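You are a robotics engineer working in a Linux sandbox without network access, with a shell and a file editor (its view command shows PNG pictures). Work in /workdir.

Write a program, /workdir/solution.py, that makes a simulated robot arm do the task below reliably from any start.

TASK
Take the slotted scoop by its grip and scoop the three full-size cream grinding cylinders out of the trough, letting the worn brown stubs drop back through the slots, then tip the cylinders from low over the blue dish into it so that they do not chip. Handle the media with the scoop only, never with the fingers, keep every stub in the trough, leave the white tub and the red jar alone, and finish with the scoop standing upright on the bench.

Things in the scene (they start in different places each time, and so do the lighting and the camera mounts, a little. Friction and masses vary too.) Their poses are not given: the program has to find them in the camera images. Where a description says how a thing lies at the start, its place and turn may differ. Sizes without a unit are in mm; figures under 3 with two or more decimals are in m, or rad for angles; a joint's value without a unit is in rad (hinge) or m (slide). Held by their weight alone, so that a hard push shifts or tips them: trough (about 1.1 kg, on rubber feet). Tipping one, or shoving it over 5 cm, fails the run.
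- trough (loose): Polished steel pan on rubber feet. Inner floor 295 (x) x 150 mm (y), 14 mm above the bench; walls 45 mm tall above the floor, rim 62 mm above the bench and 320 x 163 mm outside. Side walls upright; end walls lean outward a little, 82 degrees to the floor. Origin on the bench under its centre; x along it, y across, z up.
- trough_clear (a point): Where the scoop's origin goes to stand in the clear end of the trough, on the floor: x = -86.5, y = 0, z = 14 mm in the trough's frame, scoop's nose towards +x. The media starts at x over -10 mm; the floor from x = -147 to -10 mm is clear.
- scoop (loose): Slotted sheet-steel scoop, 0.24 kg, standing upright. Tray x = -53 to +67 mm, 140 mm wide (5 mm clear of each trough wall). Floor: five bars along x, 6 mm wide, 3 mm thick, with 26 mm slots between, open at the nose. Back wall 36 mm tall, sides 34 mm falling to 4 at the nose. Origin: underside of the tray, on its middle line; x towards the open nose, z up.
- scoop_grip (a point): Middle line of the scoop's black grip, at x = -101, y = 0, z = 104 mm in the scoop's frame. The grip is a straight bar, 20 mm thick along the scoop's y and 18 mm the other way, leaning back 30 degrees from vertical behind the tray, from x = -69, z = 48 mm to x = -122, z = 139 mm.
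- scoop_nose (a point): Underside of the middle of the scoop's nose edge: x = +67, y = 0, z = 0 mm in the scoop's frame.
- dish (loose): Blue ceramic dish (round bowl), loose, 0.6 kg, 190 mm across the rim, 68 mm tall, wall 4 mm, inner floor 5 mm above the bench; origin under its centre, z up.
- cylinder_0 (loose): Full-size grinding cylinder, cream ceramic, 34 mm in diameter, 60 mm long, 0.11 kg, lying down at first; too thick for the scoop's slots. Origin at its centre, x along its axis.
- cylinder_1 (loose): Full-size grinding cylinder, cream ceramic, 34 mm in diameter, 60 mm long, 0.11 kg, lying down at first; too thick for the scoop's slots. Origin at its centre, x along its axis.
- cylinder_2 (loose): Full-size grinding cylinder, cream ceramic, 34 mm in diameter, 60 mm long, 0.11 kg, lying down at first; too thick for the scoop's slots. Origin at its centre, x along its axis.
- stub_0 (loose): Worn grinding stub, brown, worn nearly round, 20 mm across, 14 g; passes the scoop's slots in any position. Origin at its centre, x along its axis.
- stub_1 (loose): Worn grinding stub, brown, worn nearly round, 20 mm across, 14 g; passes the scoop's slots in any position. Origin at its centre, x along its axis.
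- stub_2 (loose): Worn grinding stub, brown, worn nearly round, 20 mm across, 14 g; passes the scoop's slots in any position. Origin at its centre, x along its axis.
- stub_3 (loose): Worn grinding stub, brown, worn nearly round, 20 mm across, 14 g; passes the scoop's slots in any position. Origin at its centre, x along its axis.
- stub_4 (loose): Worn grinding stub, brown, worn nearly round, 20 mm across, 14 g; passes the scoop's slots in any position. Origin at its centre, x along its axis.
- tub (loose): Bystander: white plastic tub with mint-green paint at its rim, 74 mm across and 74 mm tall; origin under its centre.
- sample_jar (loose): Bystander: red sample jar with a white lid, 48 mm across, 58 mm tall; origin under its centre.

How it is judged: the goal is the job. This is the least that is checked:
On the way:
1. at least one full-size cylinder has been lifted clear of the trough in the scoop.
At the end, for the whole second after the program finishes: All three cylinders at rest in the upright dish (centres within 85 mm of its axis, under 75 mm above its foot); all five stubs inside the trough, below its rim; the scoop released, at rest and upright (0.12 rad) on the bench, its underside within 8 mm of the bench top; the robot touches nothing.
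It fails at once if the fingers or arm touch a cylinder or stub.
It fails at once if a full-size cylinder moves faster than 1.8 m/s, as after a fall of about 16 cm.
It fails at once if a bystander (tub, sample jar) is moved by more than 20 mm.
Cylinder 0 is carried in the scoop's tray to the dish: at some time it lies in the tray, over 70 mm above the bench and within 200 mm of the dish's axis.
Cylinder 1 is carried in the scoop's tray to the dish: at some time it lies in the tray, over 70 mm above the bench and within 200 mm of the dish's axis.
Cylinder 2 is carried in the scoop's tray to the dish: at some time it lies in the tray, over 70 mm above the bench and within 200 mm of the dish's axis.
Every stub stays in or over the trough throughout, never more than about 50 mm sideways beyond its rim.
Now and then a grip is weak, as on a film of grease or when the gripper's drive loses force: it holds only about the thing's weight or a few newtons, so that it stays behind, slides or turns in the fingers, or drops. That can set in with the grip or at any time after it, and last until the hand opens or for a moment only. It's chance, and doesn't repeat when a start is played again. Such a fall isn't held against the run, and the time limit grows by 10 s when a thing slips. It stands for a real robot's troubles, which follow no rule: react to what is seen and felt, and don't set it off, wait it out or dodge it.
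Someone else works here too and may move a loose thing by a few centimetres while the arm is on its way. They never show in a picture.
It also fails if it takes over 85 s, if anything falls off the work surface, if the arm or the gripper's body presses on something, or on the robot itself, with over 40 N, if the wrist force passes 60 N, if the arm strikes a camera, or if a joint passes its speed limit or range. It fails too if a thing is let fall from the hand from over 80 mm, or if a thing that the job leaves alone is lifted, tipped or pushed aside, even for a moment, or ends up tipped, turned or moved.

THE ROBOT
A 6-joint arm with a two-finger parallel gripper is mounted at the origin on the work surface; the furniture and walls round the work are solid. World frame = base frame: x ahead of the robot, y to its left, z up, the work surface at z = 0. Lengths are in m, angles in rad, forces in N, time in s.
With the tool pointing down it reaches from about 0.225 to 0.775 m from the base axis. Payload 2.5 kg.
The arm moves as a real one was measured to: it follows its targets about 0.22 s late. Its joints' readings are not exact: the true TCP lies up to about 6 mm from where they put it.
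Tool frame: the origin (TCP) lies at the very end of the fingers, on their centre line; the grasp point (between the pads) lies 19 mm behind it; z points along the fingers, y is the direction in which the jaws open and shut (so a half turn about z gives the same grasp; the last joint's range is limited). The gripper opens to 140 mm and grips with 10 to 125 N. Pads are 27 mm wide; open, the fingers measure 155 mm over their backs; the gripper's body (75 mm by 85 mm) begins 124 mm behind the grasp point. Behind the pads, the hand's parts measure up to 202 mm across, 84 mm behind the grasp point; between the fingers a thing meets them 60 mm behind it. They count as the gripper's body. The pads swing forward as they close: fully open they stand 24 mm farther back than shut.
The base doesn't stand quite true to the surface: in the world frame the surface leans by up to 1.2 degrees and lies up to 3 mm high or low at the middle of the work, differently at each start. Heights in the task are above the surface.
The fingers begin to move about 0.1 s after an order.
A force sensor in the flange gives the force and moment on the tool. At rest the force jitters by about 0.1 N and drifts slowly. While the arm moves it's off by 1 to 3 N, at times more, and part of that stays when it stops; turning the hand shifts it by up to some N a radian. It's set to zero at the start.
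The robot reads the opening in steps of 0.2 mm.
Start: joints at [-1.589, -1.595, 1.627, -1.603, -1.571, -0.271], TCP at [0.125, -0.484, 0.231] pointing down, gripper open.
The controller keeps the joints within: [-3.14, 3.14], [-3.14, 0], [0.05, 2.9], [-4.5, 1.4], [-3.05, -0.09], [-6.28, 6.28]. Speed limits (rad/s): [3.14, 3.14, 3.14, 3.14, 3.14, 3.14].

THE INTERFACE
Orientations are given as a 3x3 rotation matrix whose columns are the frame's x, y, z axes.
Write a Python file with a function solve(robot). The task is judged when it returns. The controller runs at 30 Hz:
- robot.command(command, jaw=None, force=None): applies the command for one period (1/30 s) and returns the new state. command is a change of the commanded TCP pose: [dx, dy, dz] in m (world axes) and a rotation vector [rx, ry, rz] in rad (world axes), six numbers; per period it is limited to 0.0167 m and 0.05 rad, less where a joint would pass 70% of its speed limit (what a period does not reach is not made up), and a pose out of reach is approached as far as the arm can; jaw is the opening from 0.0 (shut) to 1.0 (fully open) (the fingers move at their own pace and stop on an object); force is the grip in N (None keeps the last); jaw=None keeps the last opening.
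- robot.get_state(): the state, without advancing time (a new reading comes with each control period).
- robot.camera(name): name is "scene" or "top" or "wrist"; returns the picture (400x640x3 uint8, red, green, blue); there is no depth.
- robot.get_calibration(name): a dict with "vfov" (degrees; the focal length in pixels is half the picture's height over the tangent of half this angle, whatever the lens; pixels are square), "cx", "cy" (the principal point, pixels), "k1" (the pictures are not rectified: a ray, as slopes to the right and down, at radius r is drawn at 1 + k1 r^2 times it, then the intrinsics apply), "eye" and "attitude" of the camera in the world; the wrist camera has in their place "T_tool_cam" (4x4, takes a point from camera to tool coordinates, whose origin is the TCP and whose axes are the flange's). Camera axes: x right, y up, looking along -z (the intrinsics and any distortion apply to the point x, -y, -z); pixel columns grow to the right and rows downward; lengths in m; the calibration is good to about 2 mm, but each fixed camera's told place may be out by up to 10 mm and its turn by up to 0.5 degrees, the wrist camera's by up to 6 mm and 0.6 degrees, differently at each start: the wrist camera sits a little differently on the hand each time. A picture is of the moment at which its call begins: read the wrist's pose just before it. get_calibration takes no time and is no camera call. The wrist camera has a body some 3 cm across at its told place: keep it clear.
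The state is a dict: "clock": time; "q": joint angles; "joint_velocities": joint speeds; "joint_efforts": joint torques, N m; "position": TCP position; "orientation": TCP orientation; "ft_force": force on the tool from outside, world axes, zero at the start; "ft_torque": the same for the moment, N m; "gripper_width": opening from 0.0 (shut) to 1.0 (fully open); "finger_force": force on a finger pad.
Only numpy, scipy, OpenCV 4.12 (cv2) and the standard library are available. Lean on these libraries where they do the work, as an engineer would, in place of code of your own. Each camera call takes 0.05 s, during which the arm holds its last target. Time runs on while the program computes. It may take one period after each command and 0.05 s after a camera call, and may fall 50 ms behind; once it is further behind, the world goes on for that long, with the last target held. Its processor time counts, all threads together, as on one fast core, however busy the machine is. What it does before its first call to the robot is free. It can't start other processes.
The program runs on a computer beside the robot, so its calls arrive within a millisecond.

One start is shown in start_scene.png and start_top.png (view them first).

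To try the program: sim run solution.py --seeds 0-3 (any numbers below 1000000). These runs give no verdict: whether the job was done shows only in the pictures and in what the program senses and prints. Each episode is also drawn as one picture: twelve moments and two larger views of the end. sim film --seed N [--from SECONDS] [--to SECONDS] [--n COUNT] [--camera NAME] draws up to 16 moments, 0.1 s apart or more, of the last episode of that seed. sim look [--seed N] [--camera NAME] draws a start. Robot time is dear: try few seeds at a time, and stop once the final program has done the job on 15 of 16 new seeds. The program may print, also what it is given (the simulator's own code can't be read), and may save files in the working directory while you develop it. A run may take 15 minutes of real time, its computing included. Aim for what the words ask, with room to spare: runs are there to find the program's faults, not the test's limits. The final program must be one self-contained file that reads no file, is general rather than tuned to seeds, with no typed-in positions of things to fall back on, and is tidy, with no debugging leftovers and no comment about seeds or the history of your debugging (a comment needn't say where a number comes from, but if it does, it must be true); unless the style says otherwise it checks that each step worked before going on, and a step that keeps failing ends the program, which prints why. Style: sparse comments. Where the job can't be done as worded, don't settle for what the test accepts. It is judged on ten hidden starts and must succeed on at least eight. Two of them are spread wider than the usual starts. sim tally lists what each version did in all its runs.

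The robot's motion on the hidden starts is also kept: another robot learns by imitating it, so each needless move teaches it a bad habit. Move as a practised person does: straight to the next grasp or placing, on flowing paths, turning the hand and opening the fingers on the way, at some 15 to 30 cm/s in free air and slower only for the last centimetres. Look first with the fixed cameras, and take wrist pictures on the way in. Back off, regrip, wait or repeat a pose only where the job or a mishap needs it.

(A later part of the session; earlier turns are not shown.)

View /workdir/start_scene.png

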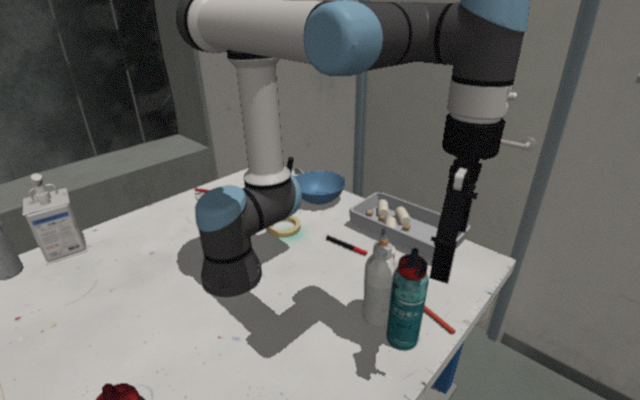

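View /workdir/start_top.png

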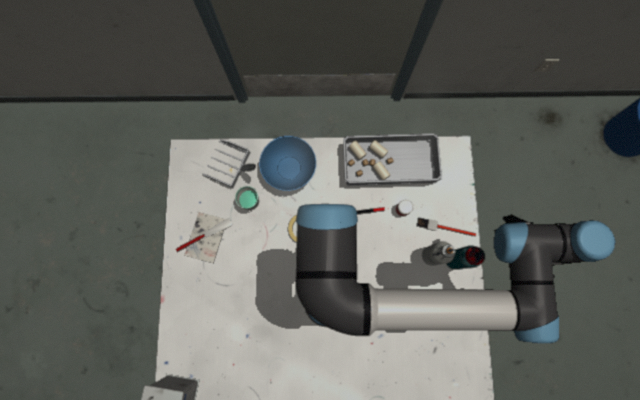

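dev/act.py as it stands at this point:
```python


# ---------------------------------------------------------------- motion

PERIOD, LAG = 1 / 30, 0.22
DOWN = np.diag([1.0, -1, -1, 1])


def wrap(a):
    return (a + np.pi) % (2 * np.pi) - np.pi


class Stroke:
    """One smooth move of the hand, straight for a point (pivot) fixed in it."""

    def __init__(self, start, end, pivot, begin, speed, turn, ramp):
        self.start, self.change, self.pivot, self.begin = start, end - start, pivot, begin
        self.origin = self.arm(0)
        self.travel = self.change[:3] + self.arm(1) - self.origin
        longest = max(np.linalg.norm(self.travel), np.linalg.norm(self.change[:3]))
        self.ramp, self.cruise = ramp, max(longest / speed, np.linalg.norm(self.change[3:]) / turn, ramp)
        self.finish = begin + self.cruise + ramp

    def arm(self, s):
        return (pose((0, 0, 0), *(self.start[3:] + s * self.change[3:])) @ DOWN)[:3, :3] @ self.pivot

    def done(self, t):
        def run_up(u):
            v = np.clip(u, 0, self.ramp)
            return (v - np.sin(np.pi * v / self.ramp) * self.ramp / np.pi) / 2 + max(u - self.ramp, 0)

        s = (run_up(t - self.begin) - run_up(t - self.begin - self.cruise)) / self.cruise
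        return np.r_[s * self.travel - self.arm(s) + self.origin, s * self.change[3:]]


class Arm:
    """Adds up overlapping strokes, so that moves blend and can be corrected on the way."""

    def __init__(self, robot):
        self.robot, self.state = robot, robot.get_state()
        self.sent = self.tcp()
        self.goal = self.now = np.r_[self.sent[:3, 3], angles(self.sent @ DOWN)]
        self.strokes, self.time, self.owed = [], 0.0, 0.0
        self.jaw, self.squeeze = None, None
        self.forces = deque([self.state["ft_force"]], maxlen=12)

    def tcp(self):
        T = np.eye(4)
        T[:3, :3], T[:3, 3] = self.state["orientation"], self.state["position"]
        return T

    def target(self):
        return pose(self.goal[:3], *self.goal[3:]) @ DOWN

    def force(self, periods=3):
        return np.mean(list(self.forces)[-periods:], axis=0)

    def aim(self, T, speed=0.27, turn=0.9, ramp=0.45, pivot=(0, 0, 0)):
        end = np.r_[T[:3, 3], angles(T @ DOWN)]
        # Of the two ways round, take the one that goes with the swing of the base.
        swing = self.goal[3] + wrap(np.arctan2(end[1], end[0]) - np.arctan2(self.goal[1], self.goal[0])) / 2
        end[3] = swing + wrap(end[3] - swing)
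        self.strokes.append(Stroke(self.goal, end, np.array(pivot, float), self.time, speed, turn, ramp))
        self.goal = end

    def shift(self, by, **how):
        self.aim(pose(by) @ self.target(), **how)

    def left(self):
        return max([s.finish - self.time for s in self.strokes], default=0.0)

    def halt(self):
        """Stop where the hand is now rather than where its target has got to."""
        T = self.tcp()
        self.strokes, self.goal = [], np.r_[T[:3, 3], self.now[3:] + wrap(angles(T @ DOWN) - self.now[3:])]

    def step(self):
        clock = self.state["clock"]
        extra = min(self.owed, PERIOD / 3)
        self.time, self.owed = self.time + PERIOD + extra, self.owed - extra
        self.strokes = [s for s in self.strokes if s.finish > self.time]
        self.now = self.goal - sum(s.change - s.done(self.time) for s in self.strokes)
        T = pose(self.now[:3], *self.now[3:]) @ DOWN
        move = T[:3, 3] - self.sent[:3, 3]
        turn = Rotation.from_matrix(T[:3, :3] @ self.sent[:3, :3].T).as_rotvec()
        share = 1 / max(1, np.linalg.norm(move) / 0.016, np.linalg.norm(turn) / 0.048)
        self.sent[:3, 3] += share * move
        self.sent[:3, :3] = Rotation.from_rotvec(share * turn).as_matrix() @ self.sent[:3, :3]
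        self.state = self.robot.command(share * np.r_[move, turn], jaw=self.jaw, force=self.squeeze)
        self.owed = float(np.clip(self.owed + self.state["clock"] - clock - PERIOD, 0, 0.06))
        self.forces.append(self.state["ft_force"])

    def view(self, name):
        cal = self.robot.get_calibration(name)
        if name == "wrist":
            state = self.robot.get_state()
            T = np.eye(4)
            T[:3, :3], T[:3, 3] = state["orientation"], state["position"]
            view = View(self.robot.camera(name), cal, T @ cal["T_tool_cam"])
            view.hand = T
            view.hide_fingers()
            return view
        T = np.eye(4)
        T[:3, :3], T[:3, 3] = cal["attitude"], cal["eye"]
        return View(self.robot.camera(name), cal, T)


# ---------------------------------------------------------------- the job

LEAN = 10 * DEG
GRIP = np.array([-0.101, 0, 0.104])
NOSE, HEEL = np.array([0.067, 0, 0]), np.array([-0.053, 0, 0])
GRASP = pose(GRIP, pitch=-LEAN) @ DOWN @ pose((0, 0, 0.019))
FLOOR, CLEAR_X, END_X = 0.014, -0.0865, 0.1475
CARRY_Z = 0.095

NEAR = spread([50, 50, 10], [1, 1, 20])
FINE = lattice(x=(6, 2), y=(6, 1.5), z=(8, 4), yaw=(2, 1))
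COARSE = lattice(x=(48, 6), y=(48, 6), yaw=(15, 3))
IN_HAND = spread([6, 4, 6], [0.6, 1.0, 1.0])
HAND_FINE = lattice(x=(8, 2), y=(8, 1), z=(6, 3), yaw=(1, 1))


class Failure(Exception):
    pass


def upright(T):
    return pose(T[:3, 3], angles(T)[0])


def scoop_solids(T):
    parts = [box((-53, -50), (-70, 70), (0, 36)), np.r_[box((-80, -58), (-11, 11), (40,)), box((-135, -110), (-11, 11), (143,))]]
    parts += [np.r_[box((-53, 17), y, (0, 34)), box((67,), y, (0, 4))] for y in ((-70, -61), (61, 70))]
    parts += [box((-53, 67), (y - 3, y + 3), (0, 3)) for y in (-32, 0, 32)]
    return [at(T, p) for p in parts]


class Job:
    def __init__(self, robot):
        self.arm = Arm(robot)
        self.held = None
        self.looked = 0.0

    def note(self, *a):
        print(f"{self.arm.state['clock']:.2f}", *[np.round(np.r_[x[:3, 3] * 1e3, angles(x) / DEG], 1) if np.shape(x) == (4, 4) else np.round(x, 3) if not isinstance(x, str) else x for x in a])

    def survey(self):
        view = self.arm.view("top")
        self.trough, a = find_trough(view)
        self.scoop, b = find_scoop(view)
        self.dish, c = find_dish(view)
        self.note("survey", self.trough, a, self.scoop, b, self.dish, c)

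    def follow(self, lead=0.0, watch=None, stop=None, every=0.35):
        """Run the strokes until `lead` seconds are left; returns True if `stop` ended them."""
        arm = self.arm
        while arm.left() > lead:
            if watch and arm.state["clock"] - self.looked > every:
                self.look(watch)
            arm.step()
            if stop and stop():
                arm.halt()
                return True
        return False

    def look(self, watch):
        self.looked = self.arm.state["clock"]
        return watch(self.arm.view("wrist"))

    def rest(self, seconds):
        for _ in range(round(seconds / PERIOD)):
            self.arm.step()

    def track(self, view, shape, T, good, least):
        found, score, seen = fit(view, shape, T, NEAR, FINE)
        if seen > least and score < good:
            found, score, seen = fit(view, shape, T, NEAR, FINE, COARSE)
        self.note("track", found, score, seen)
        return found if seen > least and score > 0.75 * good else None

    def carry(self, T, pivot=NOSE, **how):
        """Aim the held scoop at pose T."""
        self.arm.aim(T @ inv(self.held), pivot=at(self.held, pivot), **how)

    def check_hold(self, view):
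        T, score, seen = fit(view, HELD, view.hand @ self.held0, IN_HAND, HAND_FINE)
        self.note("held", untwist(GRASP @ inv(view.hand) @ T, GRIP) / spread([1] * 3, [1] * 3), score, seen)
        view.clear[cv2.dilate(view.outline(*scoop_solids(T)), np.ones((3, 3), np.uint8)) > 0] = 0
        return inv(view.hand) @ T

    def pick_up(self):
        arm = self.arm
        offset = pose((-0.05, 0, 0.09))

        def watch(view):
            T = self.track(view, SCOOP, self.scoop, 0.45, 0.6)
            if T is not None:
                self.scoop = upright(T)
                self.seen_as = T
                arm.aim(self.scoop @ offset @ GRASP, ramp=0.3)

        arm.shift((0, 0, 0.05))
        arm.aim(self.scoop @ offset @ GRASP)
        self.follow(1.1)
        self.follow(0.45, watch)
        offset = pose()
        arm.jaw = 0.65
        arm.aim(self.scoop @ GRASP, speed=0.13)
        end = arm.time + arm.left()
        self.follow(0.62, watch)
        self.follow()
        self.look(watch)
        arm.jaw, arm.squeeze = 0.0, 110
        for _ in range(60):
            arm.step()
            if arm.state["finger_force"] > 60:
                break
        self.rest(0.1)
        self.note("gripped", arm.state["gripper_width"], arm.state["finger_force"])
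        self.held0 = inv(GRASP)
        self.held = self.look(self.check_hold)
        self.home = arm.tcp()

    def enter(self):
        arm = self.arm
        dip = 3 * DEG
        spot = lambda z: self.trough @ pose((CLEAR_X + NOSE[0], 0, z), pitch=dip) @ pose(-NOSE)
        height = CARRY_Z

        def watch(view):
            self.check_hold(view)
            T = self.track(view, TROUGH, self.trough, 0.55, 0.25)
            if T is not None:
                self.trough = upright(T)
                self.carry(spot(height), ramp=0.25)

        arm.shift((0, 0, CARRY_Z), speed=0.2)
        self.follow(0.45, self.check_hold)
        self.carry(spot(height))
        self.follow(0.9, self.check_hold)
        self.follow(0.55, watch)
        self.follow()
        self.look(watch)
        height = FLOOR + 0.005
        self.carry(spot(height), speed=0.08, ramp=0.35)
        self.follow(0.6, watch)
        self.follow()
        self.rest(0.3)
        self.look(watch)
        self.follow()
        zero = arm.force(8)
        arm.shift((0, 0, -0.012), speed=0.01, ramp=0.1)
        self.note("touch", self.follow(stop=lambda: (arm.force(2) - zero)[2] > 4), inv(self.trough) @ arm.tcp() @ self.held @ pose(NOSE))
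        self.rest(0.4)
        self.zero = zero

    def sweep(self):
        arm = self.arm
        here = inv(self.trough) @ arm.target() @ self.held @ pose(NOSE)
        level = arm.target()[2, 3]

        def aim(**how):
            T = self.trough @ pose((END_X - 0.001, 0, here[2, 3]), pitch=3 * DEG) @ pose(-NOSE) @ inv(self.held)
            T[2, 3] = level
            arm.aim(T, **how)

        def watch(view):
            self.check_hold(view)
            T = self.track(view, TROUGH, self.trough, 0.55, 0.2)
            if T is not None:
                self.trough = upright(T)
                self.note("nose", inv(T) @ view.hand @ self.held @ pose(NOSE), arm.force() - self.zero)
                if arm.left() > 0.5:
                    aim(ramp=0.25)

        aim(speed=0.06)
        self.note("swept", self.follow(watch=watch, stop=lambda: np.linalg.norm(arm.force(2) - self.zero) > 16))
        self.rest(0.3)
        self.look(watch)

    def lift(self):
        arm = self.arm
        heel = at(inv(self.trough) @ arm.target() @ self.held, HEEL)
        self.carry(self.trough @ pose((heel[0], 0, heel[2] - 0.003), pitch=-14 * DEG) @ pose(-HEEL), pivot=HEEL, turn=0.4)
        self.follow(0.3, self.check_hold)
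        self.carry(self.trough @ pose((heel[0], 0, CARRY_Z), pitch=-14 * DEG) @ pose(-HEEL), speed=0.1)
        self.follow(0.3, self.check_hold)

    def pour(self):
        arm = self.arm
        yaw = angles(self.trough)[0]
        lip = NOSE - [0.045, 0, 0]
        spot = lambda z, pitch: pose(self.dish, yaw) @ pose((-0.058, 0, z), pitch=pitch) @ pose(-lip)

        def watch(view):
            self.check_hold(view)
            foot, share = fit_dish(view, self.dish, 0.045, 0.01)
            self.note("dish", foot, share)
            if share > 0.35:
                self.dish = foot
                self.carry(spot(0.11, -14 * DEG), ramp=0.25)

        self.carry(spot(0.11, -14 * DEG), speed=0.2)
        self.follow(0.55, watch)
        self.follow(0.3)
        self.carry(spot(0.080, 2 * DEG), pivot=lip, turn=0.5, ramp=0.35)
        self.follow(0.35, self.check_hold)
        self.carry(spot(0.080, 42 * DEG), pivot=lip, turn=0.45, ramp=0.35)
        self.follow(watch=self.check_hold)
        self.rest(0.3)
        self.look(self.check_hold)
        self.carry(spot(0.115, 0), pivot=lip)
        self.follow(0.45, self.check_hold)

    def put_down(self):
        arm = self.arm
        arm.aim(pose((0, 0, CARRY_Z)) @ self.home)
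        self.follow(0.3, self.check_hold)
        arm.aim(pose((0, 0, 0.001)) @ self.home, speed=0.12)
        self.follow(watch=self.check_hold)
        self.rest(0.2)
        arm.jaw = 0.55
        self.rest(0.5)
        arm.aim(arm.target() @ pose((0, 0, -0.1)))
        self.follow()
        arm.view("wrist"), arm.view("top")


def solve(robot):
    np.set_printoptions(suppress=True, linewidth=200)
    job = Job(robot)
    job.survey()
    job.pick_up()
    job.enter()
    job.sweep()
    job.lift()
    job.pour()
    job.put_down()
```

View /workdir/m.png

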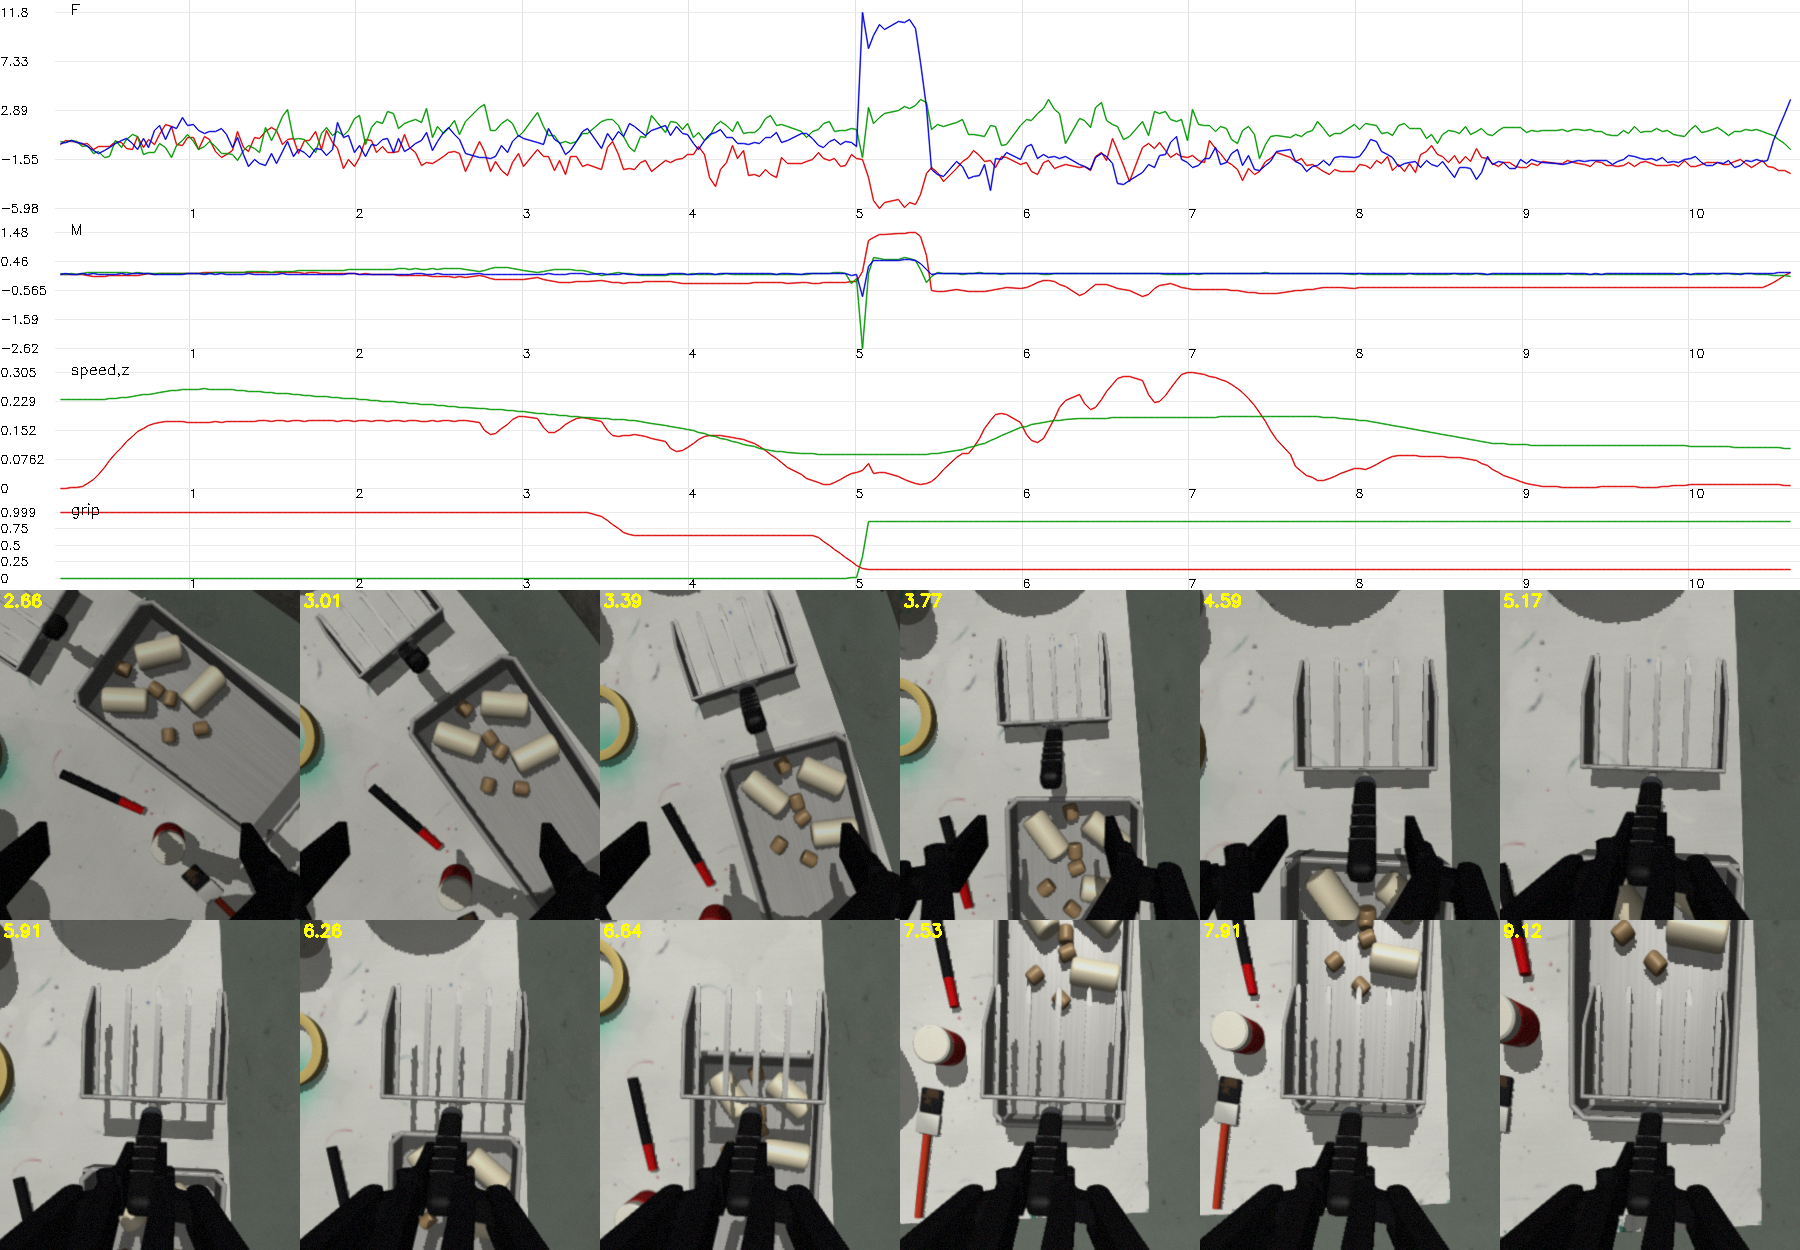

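```bash
cd /workdir; python3 - <<'E'
s=open('dev/act.py').read()
s=s.replace("else np.round(x, 3) if","else np.round(np.float64(x), 3) if")
s=s.replace('''        self.look(watch)
        arm.jaw, arm.squeeze = 0.0, 110
''','''        before = self.scoop
        self.look(watch)
        if np.linalg.norm(before[:3, 3] - self.scoop[:3, 3]) > 0.005:
            self.follow()
        arm.jaw, arm.squeeze = 0.0, 110
''')
open('dev/act.py','w').write(s)
E
cat dev/vis.py dev/act.py dev/rec.py > dev/run.py; sim run dev/run.py --seeds 2; tail -n +17 $(ls -t data/r_*.txt | head -1); python3 dev/plot.py - 9 40 24
```

View /workdir/m.png

```text
seed 2: ran (28.07 s, 0.23 s of it while the program computed)
  peaks (forces smoothed over 0.04 s; joint_speed as a share of its limit): {'wrist_N': 16.41, 'joint_speed': 0.3}; upsets: ['scoop was moved 19 mm at 4.1 s']
  printed:
    0.00 survey [ 459.6 -205.    -0.    83.9   -0.    -0. ] 0.451 [463.1  98.7  -0.   87.3   0.   -0. ] 0.518 [ 0.454  0.321 -0.   ] 1.0
    5.78 gripped 0.129 106.883
    11.44 touch 1.0 [-19.6  -0.1  10.1  -0.    3.   -0. ]
    15.09 swept 0.0
    /workdir/data/r_321680_18148
seed 2 drawn, picture: /workdir/pics/film_4_2.png
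1 run
8.54 track [ 459.5 -208.9    0.3   84.3   -0.3   -0.7] 0.655 0.39
9.76 held [ 3.194 -1.914 -0.615 -0.186  0.582  0.228] 0.39 0.939
9.76 track [ 458.9 -209.    -0.4   84.1   -0.5   -0.7] 0.667 0.45
11.44 touch 1.0 [-19.6  -0.1  10.1  -0.    3.   -0. ]
11.84 held [ 3.762 -2.053  0.108 -0.271  0.475  0.306] 0.377 0.939
11.84 track [ 458.8 -209.3   -0.3   84.    -0.6   -0.8] 0.665 0.447
11.84 nose [-19.   -0.4  10.2   0.1   3.6   0.7] [0.4  0.43 3.2 ]
12.19 held [ 3.712 -2.049  0.14  -0.297  0.523  0.313] 0.381 0.939
12.19 track [ 458.9 -209.1   -0.3   84.    -0.6   -0.8] 0.652 0.446
12.19 nose [-18.3  -0.5  10.3   0.1   3.7   0.7] [ 0.003 -1.405  4.013]
12.57 held [ 3.851 -2.036  0.134 -0.293  0.601  0.282] 0.377 0.939
12.57 track [ 458.6 -208.8   -0.3   84.1   -0.7   -0.8] 0.657 0.478
12.57 nose [-3.  -0.7 10.1  0.   3.7  0.8] [ 0.131 -1.912  3.712]
12.93 held [ 3.439 -2.061 -0.256 -0.333  0.115  0.338] 0.382 0.939
12.93 track [ 458.4 -208.6   -0.3   84.1   -0.7   -0.9] 0.703 0.518
12.93 nose [17.3 -1.  10.  -0.   3.7  0.9] [-0.586 -0.928  4.562]
13.31 held [ 3.635 -2.15   0.038 -0.257  0.24   0.255] 0.386 0.939
13.31 track [ 458.1 -208.5   -0.4   84.1   -0.7   -1. ] 0.721 0.541
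13.31 nose [40.7 -1.1  9.8  0.   3.7  0.9] [ 0.228 -1.038  5.074]
13.66 held [ 3.745 -2.149  0.201 -0.365  0.265  0.345] 0.384 0.939
13.66 track [ 457.9 -208.1   -0.4   84.1   -0.7   -1. ] 0.757 0.545
13.66 nose [61.1 -1.   9.6  0.   3.8  0.9] [-0.389 -3.144  6.023]
14.04 held [ 3.911 -2.184  0.539 -0.374  0.334  0.357] 0.403 0.939
14.04 track [ 457.1 -211.8   -0.5   84.1   -0.7   -1. ] 0.697 0.63
14.04 nose [88.3 -1.1  9.4  0.   3.8  0.9] [-0.915 -2.825  6.78 ]
14.43 held [ 3.991 -2.125  0.379 -0.275  0.283  0.242] 0.389 0.939
14.43 track [ 457.3 -207.4   -0.3   84.1   -0.8   -1. ] 0.708 0.641
14.43 nose [106.   -1.2   8.9   0.    3.8   1. ] [-0.214 -3.971  7.624]
14.81 held [ 3.609 -2.198  0.209 -0.284 -0.221  0.273] 0.439 0.939
14.81 track [ 456.9 -206.9   -0.5   84.2   -0.5   -0.8] 0.649 0.704
14.81 nose [127.   -1.7   9.3  -0.1   3.6   0.7] [-0.652 -4.634  9.156]
15.09 swept 0.0
15.39 held [ 3.489 -2.079  0.228 -0.274 -0.317  0.376] 0.412 0.939
15.39 track [ 456.8 -207.2   -0.2   84.2   -0.4   -1. ] 0.678 0.651
15.39 nose [144.3  -1.7   9.4  -0.    3.6   0.9] [ -2.147 -10.047  13.635]
15.78 held [ 2.885 -2.082 -0.545 -0.273 -0.313  0.32 ] 0.391 0.939
16.16 held [ 2.247 -2.163 -1.269 -0.182 -0.029  0.317] 0.419 0.939
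16.54 held [ 2.715 -2.28  -0.765 -0.234 -0.095  0.419] 0.455 0.939
16.89 held [ 2.198 -2.329 -1.789 -0.159  0.169  0.484] 0.508 0.939
17.24 held [ 1.928 -2.163 -1.47  -0.186 -0.019  0.467] 0.483 0.939
17.62 held [ 2.051 -2.211 -1.51  -0.228  0.011  0.534] 0.486 0.939
17.62 dish [ 0.454  0.321 -0.   ] 0.0
17.98 held [ 2.119 -2.085 -1.653 -0.209  0.052  0.458] 0.487 0.939
17.98 dish [ 0.454  0.321 -0.   ] 0.0
18.36 held [ 1.87  -2.195 -1.44  -0.153 -0.045  0.379] 0.485 0.939
18.36 dish [ 0.454  0.321 -0.   ] 0.0
18.71 held [ 2.118 -2.26  -1.478 -0.19   0.007  0.445] 0.486 0.939
18.71 dish [ 0.456  0.313 -0.005] 0.208
19.36 held [ 2.186 -2.276 -1.309 -0.184  0.085  0.484] 0.463 0.939
19.71 held [ 2.315 -2.28  -1.28  -0.167  0.213  0.483] 0.434 0.939
20.09 held [ 2.154 -2.252 -1.375 -0.174  0.15   0.463] 0.481 0.939
20.44 held [ 2.083 -2.304 -1.36  -0.227  0.054  0.497] 0.449 0.939
20.82 held [ 1.983 -2.154 -1.319 -0.181  0.169  0.408] 0.421 0.939
21.18 held [-4.009 -1.983 -2.555 -0.204 -0.352  0.087] 0.446 1.0
21.56 held [ 1.106 -1.936 -1.88  -0.243  0.495  0.169] 0.466 0.939
22.14 held [ 1.878 -1.704 -1.435 -0.189  0.336  0.084] 0.437 0.939
22.49 held [ 1.993 -1.863 -1.441 -0.226  0.396  0.208] 0.468 0.939
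22.88 held [ 1.914 -2.019 -1.697 -0.243  0.461  0.02 ] 0.42 0.939
23.23 held [ 1.999 -1.935 -1.544 -0.246  0.468 -0.015] 0.46 0.939
23.61 held [ 2.052 -1.911 -1.785 -0.157  0.563 -0.113] 0.467 0.939
23.96 held [ 2.164 -1.815 -2.32  -0.15   0.69  -0.135] 0.42 0.939
24.34 held [ 2.197 -1.825 -2.282 -0.126  0.63  -0.128] 0.439 0.939
24.69 held [ 2.024 -1.753 -2.168 -0.139  0.446 -0.138] 0.392 0.939
```

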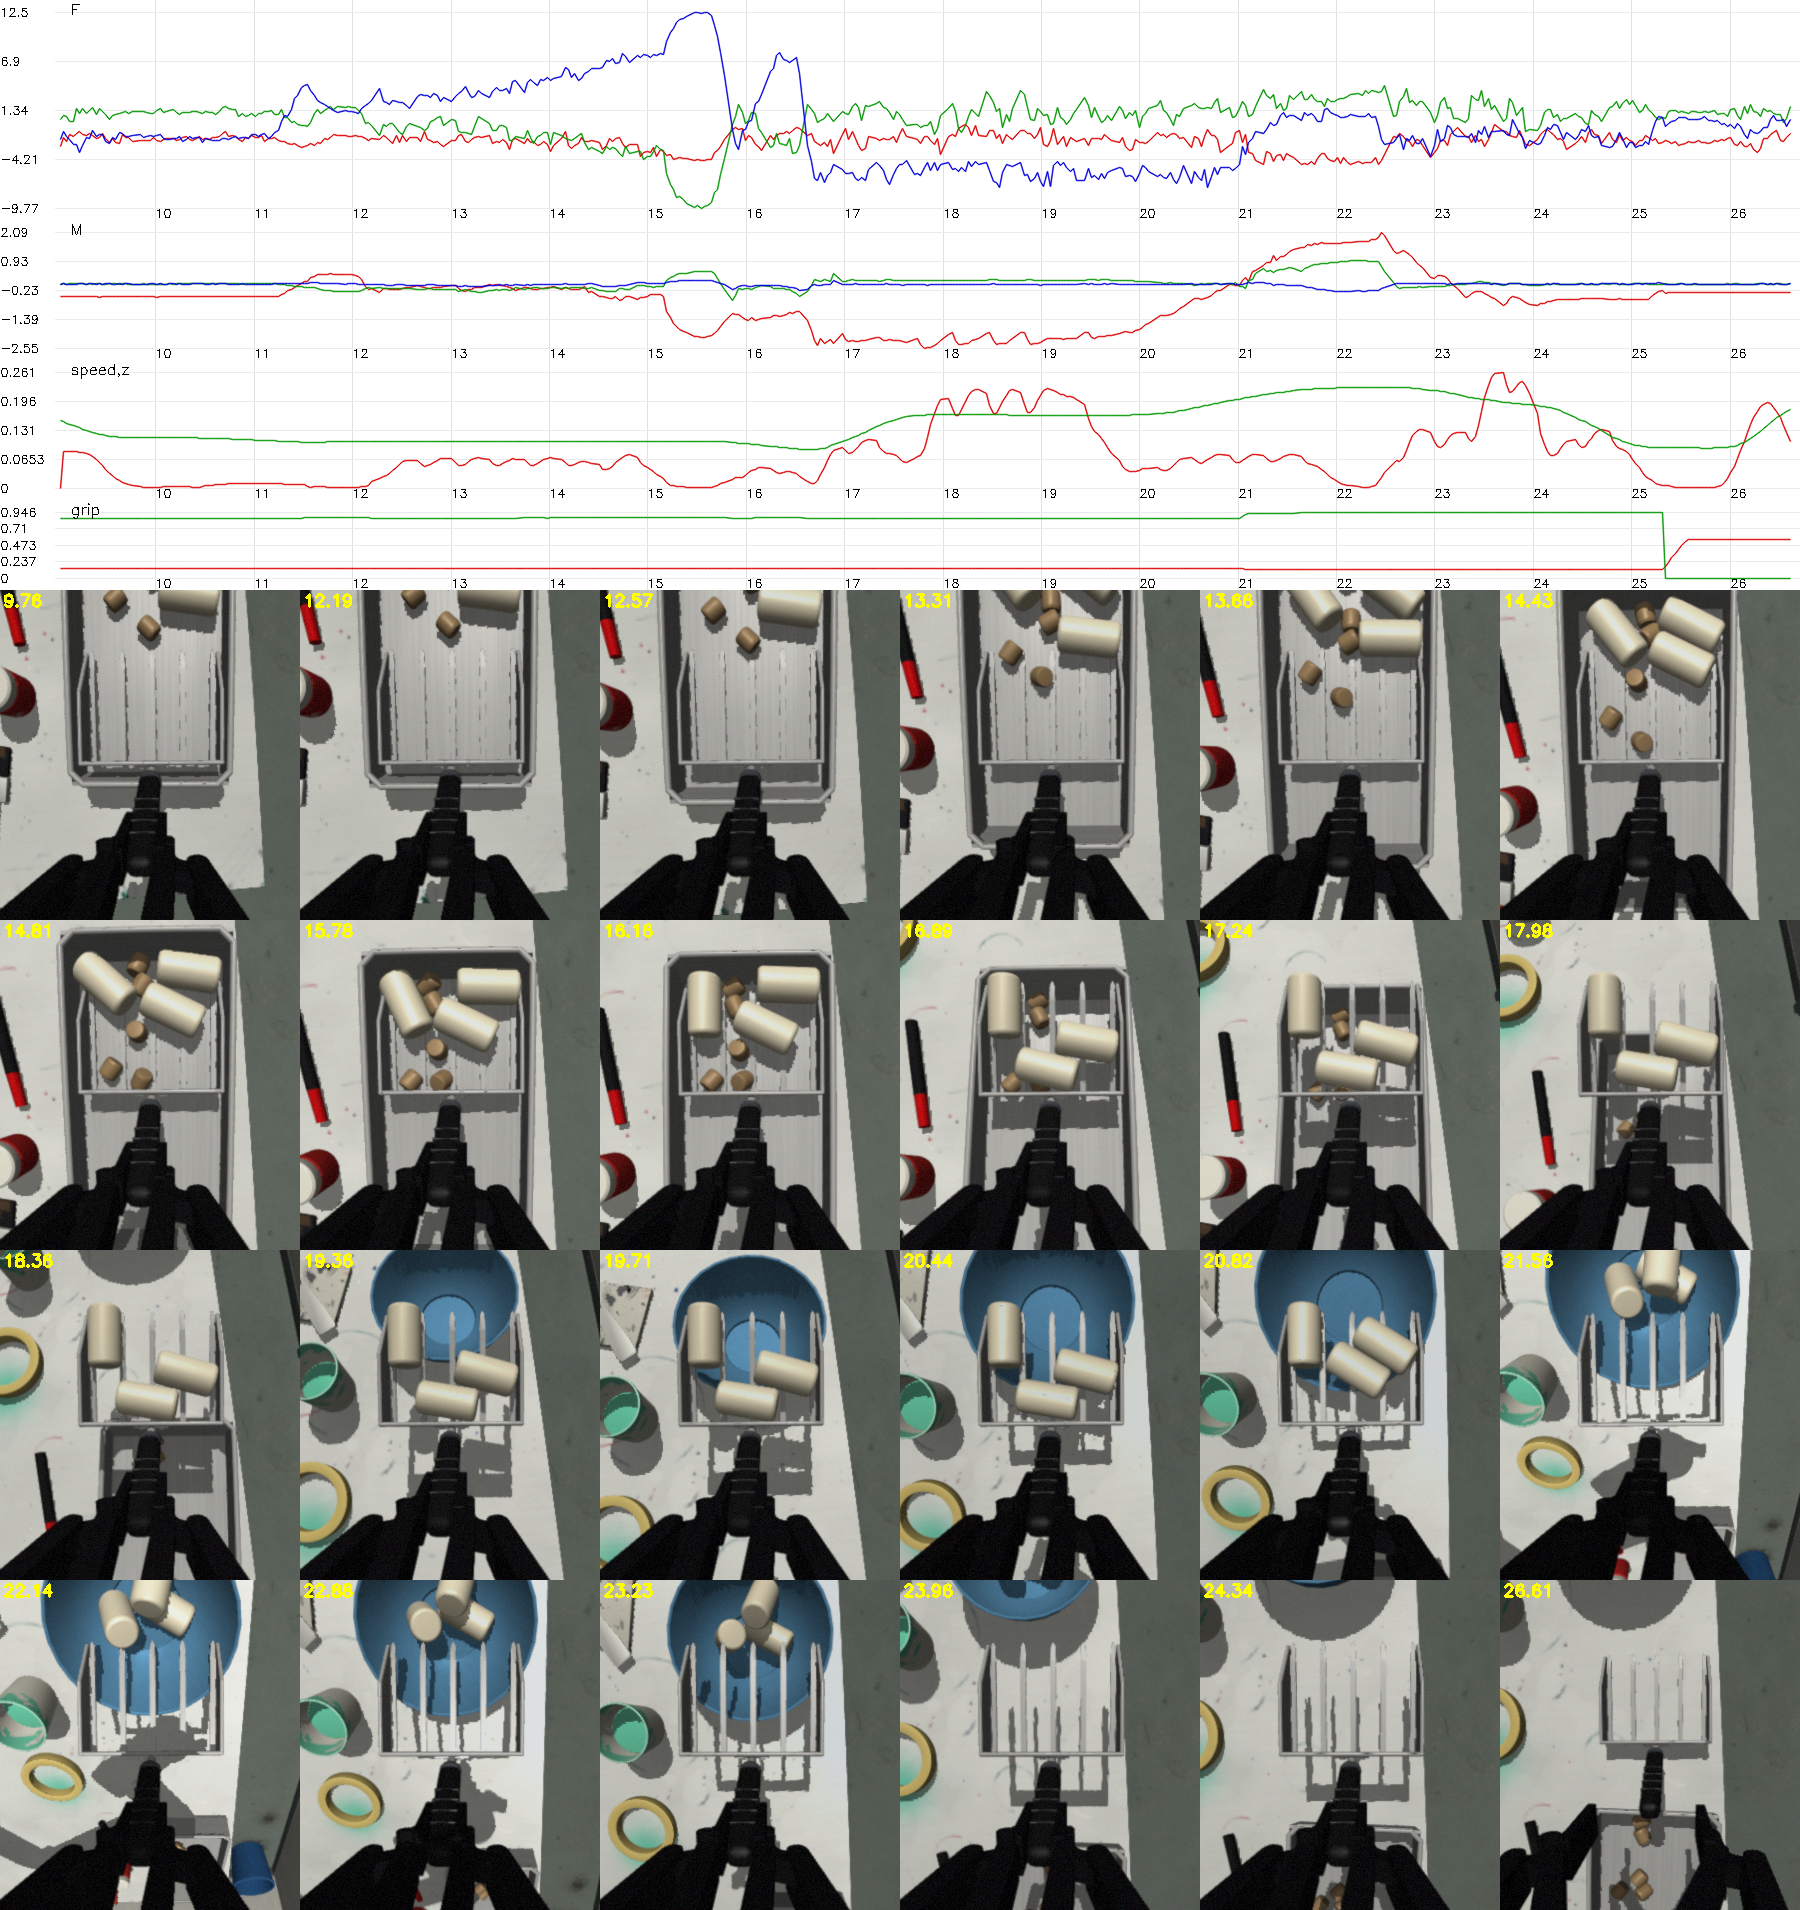

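```bash
cd /workdir; sim film --seed 2 --from 19.5 --to 23.5 --n 12
```

View /workdir/pics/film_4_2.png

```text
picture: /workdir/pics/part_0_2.png
```

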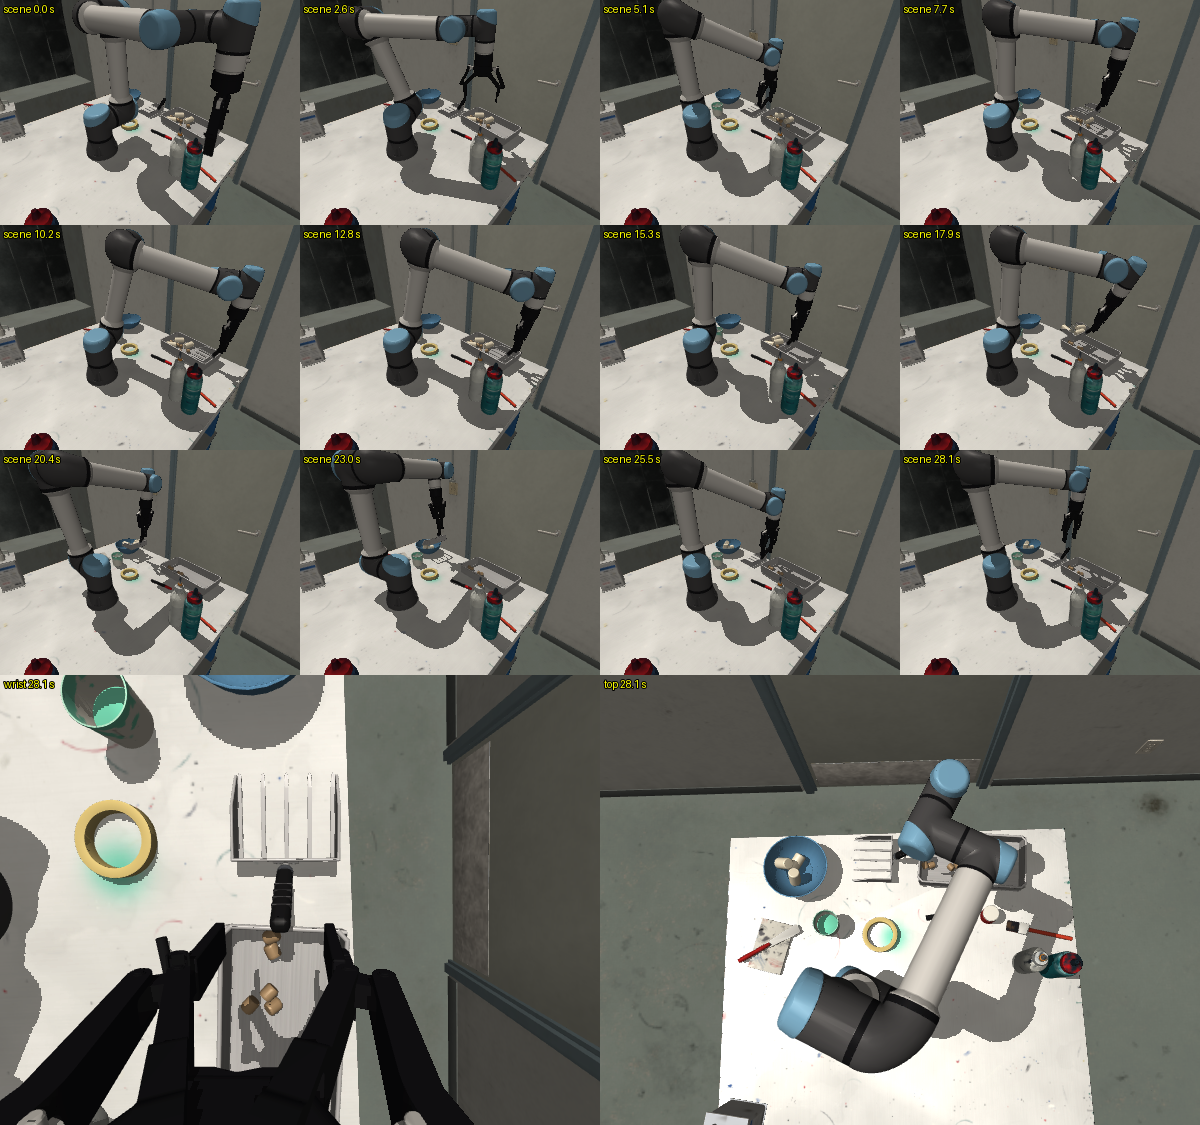

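```bash
cd /workdir; python3 - <<'E'
s=open('dev/act.py').read()
s=s.replace('''    def step(self):
        clock = self.state["clock"]
        extra = min(self.owed, PERIOD / 3)
''','''    def step(self, ahead=0.0):
        """One period. The time a picture takes is made up half before it (ahead) and half after it."""
        clock = self.state["clock"]
        extra = min(self.owed + ahead, 0.025)
''').replace("- clock - PERIOD, 0, 0.06))","- clock - PERIOD, -0.025, 0.04))").replace("extra = min(self.owed + ahead, 0.025)","extra = float(np.clip(self.owed + ahead, 0, 0.025))")
s=s.replace('''        self.goal = end

    def shift''','''        self.goal = end
        return self.strokes[-1].finish

    def shift''').replace("        self.aim(pose(by) @ self.target(), **how)","        return self.aim(pose(by) @ self.target(), **how)")
s=s[:s.index('# ---------------------------------------------------------------- the job')]
open('dev/mot.py','w').write(s)
E
cat > dev/act.py <<'E'
# ---------------------------------------------------------------- the job

LEAN = 10 * DEG
GRIP = np.array([-0.101, 0, 0.104])
NOSE, HEEL = np.array([0.067, 0, 0]), np.array([-0.053, 0, 0])
GRASP = pose(GRIP, pitch=-LEAN) @ DOWN @ pose((0, 0, 0.019))
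FLOOR, CLEAR_X, END_X = 0.014, -0.0865, 0.1475
CARRY_Z = 0.095
DIP, CRADLE = 3 * DEG, -15 * DEG

NEAR = spread([50, 50, 10], [0.8, 0.8, 20])
FINE = lattice(x=(6, 2), y=(6, 1.5), z=(8, 4), yaw=(2, 1))
COARSE = lattice(x=(48, 6), y=(48, 6), yaw=(15, 3))
IN_HAND = spread([6, 4, 6], [0.5, 1.0, 1.0])
HAND_FINE = lattice(x=(8, 2), y=(8, 1), z=(6, 3), yaw=(1, 1))


class Failure(Exception):
    pass


def upright(T):
    return pose(T[:3, 3], angles(T)[0])


def placed(frame, point, where, pitch):
    """Scoop pose that puts one of its points at a place in a frame."""
    return frame @ pose(where, pitch=pitch) @ pose(-point)


def scoop_solids(T):
    parts = [box((-53, -50), (-70, 70), (0, 36)), np.r_[box((-80, -58), (-11, 11), (40,)), box((-135, -110), (-11, 11), (143,))]]
    parts += [np.r_[box((-53, 17), y, (0, 34)), box((67,), y, (0, 4))] for y in ((-70, -61), (61, 70))]
    parts += [box((-53, 67), (y - 3, y + 3), (0, 3)) for y in (-32, 0, 32)]
    return [at(T, p) for p in parts]


def steady(poses, pivot):
    """Median of a few poses."""
    last = poses[-1]
    return last @ twist(np.median([untwist(inv(last) @ T, pivot) for T in poses], axis=0), pivot)


class Job:
    def __init__(self, robot):
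        self.arm = Arm(robot)
        self.held = None
        self.looked = 0.0

    def note(self, *a):
        print(f"{self.arm.state['clock']:.2f}", *[np.round(np.r_[x[:3, 3] * 1e3, angles(x) / DEG], 1) if np.shape(x) == (4, 4) else np.round(np.float64(x), 3) if not isinstance(x, str) else x for x in a])

    def survey(self):
        view = self.arm.view("top")
        self.trough, a = find_trough(view)
        self.scoop, b = find_scoop(view)
        self.dish, c = find_dish(view)
        self.note("survey", self.trough, a, self.scoop, b, self.dish, c)

    def look(self, watch=None):
        self.looked = self.arm.state["clock"]
        view = self.arm.view("wrist")
        if self.held is not None:
            self.check_hold(view)
        if watch:
            watch(view)
        return view

    def go(self, target, lead=0.0, watch=None, stop=None, pivot=NOSE, every=0.35, **how):
        """Move the scoop (or the empty hand, as if it held it) to target(), which may change with what is seen.
        Returns `lead` seconds before the end, or with True as soon as stop() holds."""
        arm = self.arm

        def aim(**how):
            held = inv(GRASP) if self.held is None else self.held
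            return arm.aim(target() @ inv(held), pivot=(0, 0, 0) if pivot is None else at(held, pivot), **how)

        finish = aim(**how)
        while finish - arm.time > lead:
            due = (watch or self.held is not None) and arm.state["clock"] - self.looked > every
            arm.step(0.025 if due else 0)
            if stop and stop():
                arm.halt()
                return True
            if due:
                self.look(watch)
                before = arm.goal
                done = aim(speed=0.15, ramp=0.2)
                if np.linalg.norm(arm.goal[:3] - before[:3]) > 0.005:
                    finish = max(finish, done)
        return False

    def rest(self, seconds):
        for _ in range(round(seconds / PERIOD)):
            self.arm.step()

    def track(self, view, shape, T, good, least):
        found, score, seen = fit(view, shape, upright(T), NEAR, FINE)
        if seen > least and score < good:
            found, score, seen = fit(view, shape, upright(T), NEAR, FINE, COARSE)
        self.note("track", found, score, seen)
        return found if seen > least and score > 0.75 * good else T

    def watch_scoop(self, view):
        self.scoop = upright(self.track(view, SCOOP, self.scoop, 0.45, 0.6))

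    def watch_trough(self, view):
        self.trough = self.track(view, TROUGH, self.trough, 0.55, 0.25)
        self.note("nose", inv(self.trough) @ view.hand @ self.held @ pose(NOSE), self.arm.force())

    def watch_dish(self, view):
        foot, share = fit_dish(view, self.dish, 0.045, 0.005)
        self.note("dish", foot, share)
        if share > 0.35:
            self.dish = foot

    def check_hold(self, view):
        T, score, seen = fit(view, HELD, view.hand @ inv(GRASP), IN_HAND, HAND_FINE)
        self.note("held", untwist(GRASP @ inv(view.hand) @ T, GRIP) / spread([1] * 3, [1] * 3), score, seen)
        view.clear[cv2.dilate(view.outline(*scoop_solids(T)), np.ones((3, 3), np.uint8)) > 0] = 0
        self.holds.append(inv(view.hand) @ T)
        self.held = steady(self.holds, GRIP)

    def pick_up(self):
        arm = self.arm
        arm.shift((0, 0, 0.05))
        above = lambda: self.scoop @ pose((-0.045, 0, 0.08))
        self.go(above, 0.45, lambda view: arm.left() < 1.2 and self.watch_scoop(view), pivot=None, turn=1.1)
        arm.jaw = 0.65
        self.go(lambda: self.scoop, 0, self.watch_scoop, pivot=None, speed=0.13, every=0.25)
        arm.jaw, arm.squeeze = 0.0, 110
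        for _ in range(60):
            arm.step()
            if arm.state["finger_force"] > 60:
                break
        self.note("gripped", arm.state["gripper_width"], arm.state["finger_force"])
        self.held, self.holds = inv(GRASP), deque(maxlen=5)
        self.home = arm.tcp()
        self.go(lambda: pose((0, 0, CARRY_Z)) @ self.home @ self.held, 0.45, speed=0.2)

    def enter(self):
        arm = self.arm
        spot = lambda z: placed(self.trough, NOSE, (CLEAR_X + NOSE[0], 0, z), DIP)
        self.go(lambda: spot(CARRY_Z), 0.1, self.watch_trough)
        self.go(lambda: spot(FLOOR + 0.006), 0.3, self.watch_trough, speed=0.09, ramp=0.35, every=0.25)
        self.zero = arm.force(12)
        touched = self.go(lambda: spot(FLOOR - 0.008), stop=lambda: (arm.force(2) - self.zero)[2] > 3, speed=0.013, ramp=0.15, every=9)
        self.floor = at(inv(self.trough) @ arm.tcp() @ self.held, NOSE)[2]
        self.note("touch", touched, self.floor)

    def sweep(self):
        arm = self.arm
        push = lambda: -(arm.force(2) - self.zero) @ self.trough[:3, 0]
        jammed = self.go(lambda: placed(self.trough, NOSE, (END_X - 0.002, 0, self.floor), DIP), 0, self.watch_trough, lambda: push() > 12, speed=0.07)
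        self.note("swept", jammed, inv(self.trough) @ arm.tcp() @ self.held @ pose(NOSE))

    def lift(self):
        arm = self.arm
        x = at(inv(self.trough) @ arm.target() @ self.held, NOSE)[0] - 0.116
        self.go(lambda: placed(self.trough, HEEL, (x, 0, self.floor + 0.005), CRADLE), 0.35, pivot=HEEL, turn=0.4, ramp=0.35)
        self.go(lambda: placed(self.trough, HEEL, (x, 0, CARRY_Z), CRADLE), 0.35, speed=0.12)

    def pour(self):
        yaw = angles(self.trough)[0]
        lip = NOSE - [0.04, 0, 0]
        spot = lambda z, pitch: placed(pose(self.dish, yaw), lip, (-0.055, 0, z), pitch)
        self.go(lambda: spot(0.115, CRADLE), 0.3, self.watch_dish, speed=0.22)
        self.go(lambda: spot(0.083, 2 * DEG), 0.35, self.watch_dish, pivot=lip, turn=0.5, ramp=0.35)
        self.go(lambda: spot(0.086, 40 * DEG), 0, pivot=lip, turn=0.5, ramp=0.35)
        self.rest(0.2)
        self.look()
        self.go(lambda: spot(0.115, 0), 0.55, pivot=lip)

    def put_down(self):
        arm = self.arm
        self.go(lambda: pose((0, 0, CARRY_Z)) @ self.home @ self.held, 0.3)
        self.go(lambda: pose((0, 0, 0.001)) @ self.home @ self.held, speed=0.12)
        self.rest(0.1)
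        arm.jaw, self.held = 0.55, None
        self.rest(0.3)
        T = arm.target() @ pose((0, 0, -0.1)) @ inv(GRASP)
        self.go(lambda: T)
        arm.view("wrist"), arm.view("top")


def solve(robot):
    np.set_printoptions(suppress=True, linewidth=200)
    job = Job(robot)
    job.survey()
    job.pick_up()
    job.enter()
    job.sweep()
    job.lift()
    job.pour()
    job.put_down()
E
cat > mk.sh <<'E'
cat dev/vis.py dev/mot.py dev/act.py > dev/full.py; cat dev/full.py dev/rec.py > dev/run.py
E
sh mk.sh; sim run dev/run.py --seeds 20,23,8,14
```

```text
seed 20: ran (22.99 s, 0.49 s of it while the program computed)
  peaks (forces smoothed over 0.04 s; joint_speed as a share of its limit): {'wrist_N': 10.1, 'joint_speed': 0.34}; upsets: ['scoop was moved 26 mm at 2.9 s']
  printed:
    0.00 survey [ 449.2 -261.     0.1   96.     0.    -0. ] 0.463 [451.4  62.6  -0.   70.5   0.   -0. ] 0.516 [ 0.4    0.289 -0.001] 1.0
    4.38 gripped 0.129 106.828
    8.68 touch 1.0 0.013
    11.50 swept 0.0 [141.2   0.1  12.6   0.    3.    0. ]
    /workdir/data/r_321680_18386
seed 23: ran (25.89 s, 0.33 s of it while the program computed)
  peaks (forces smoothed over 0.04 s; joint_speed as a share of its limit): {'wrist_N': 2.96, 'joint_speed': 0.3}; upsets: ['scoop was moved 27 mm at 2.8 s']
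  printed:
    0.00 survey [ 461.4 -326.9   -0.    83.9   -0.    -0. ] 0.385 [467.3  80.7  -0.   73.8   0.    0. ] 0.499 [ 0.422  0.423 -0.002] 1.0
    4.34 gripped 0.128 107.006
    9.59 touch 0.0 0.008
    12.96 swept 0.0 [132.    2.9  10.6   0.1   2.8   0.1]
    /workdir/data/r_321680_18426
seed 8: ran (25.02 s, 0.57 s of it while the program computed)
  peaks (forces smoothed over 0.04 s; joint_speed as a share of its limit): {'wrist_N': 13.44, 'joint_speed': 0.28}; upsets: ['scoop was moved 16 mm at 4.1 s']
  printed:
    0.00 survey [ 439.3 -308.9    0.    90.6    0.    -0. ] 0.317 [472.1 338.2  -0.   84.4   0.    0. ] 0.44 [ 0.465  0.022 -0.002] 0.722
    5.20 gripped 0.129 106.89
    10.82 touch 1.0 0.011
    13.63 swept 0.0 [141.3   0.4  12.7  -0.    2.8  -0.1]
    /workdir/data/r_321680_18478
seed 14: ran (24.72 s, 0.17 s of it while the program computed)
  peaks (forces smoothed over 0.04 s; joint_speed as a share of its limit): {'wrist_N': 7.32, 'joint_speed': 0.28}
  printed:
    0.00 survey [ 460.  -339.7    0.    95.5    0.    -0. ] 0.532 [456.7 363.9  -0.1 103.2   0.    0. ] 0.532 [ 0.443  0.081 -0.002] 1.0
    4.86 gripped 0.128 106.9
    10.28 touch 1.0 0.014
    13.09 swept 0.0 [139.9  -0.2  13.7  -0.    3.    0.2]
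    /workdir/data/r_321680_18396
seed 8 drawn, picture: /workdir/pics/film_8_8.png
seed 14 drawn, picture: /workdir/pics/film_8_14.png
seed 20 drawn, picture: /workdir/pics/film_8_20.png
seed 23 drawn, picture: /workdir/pics/film_8_23.png
4 run
```

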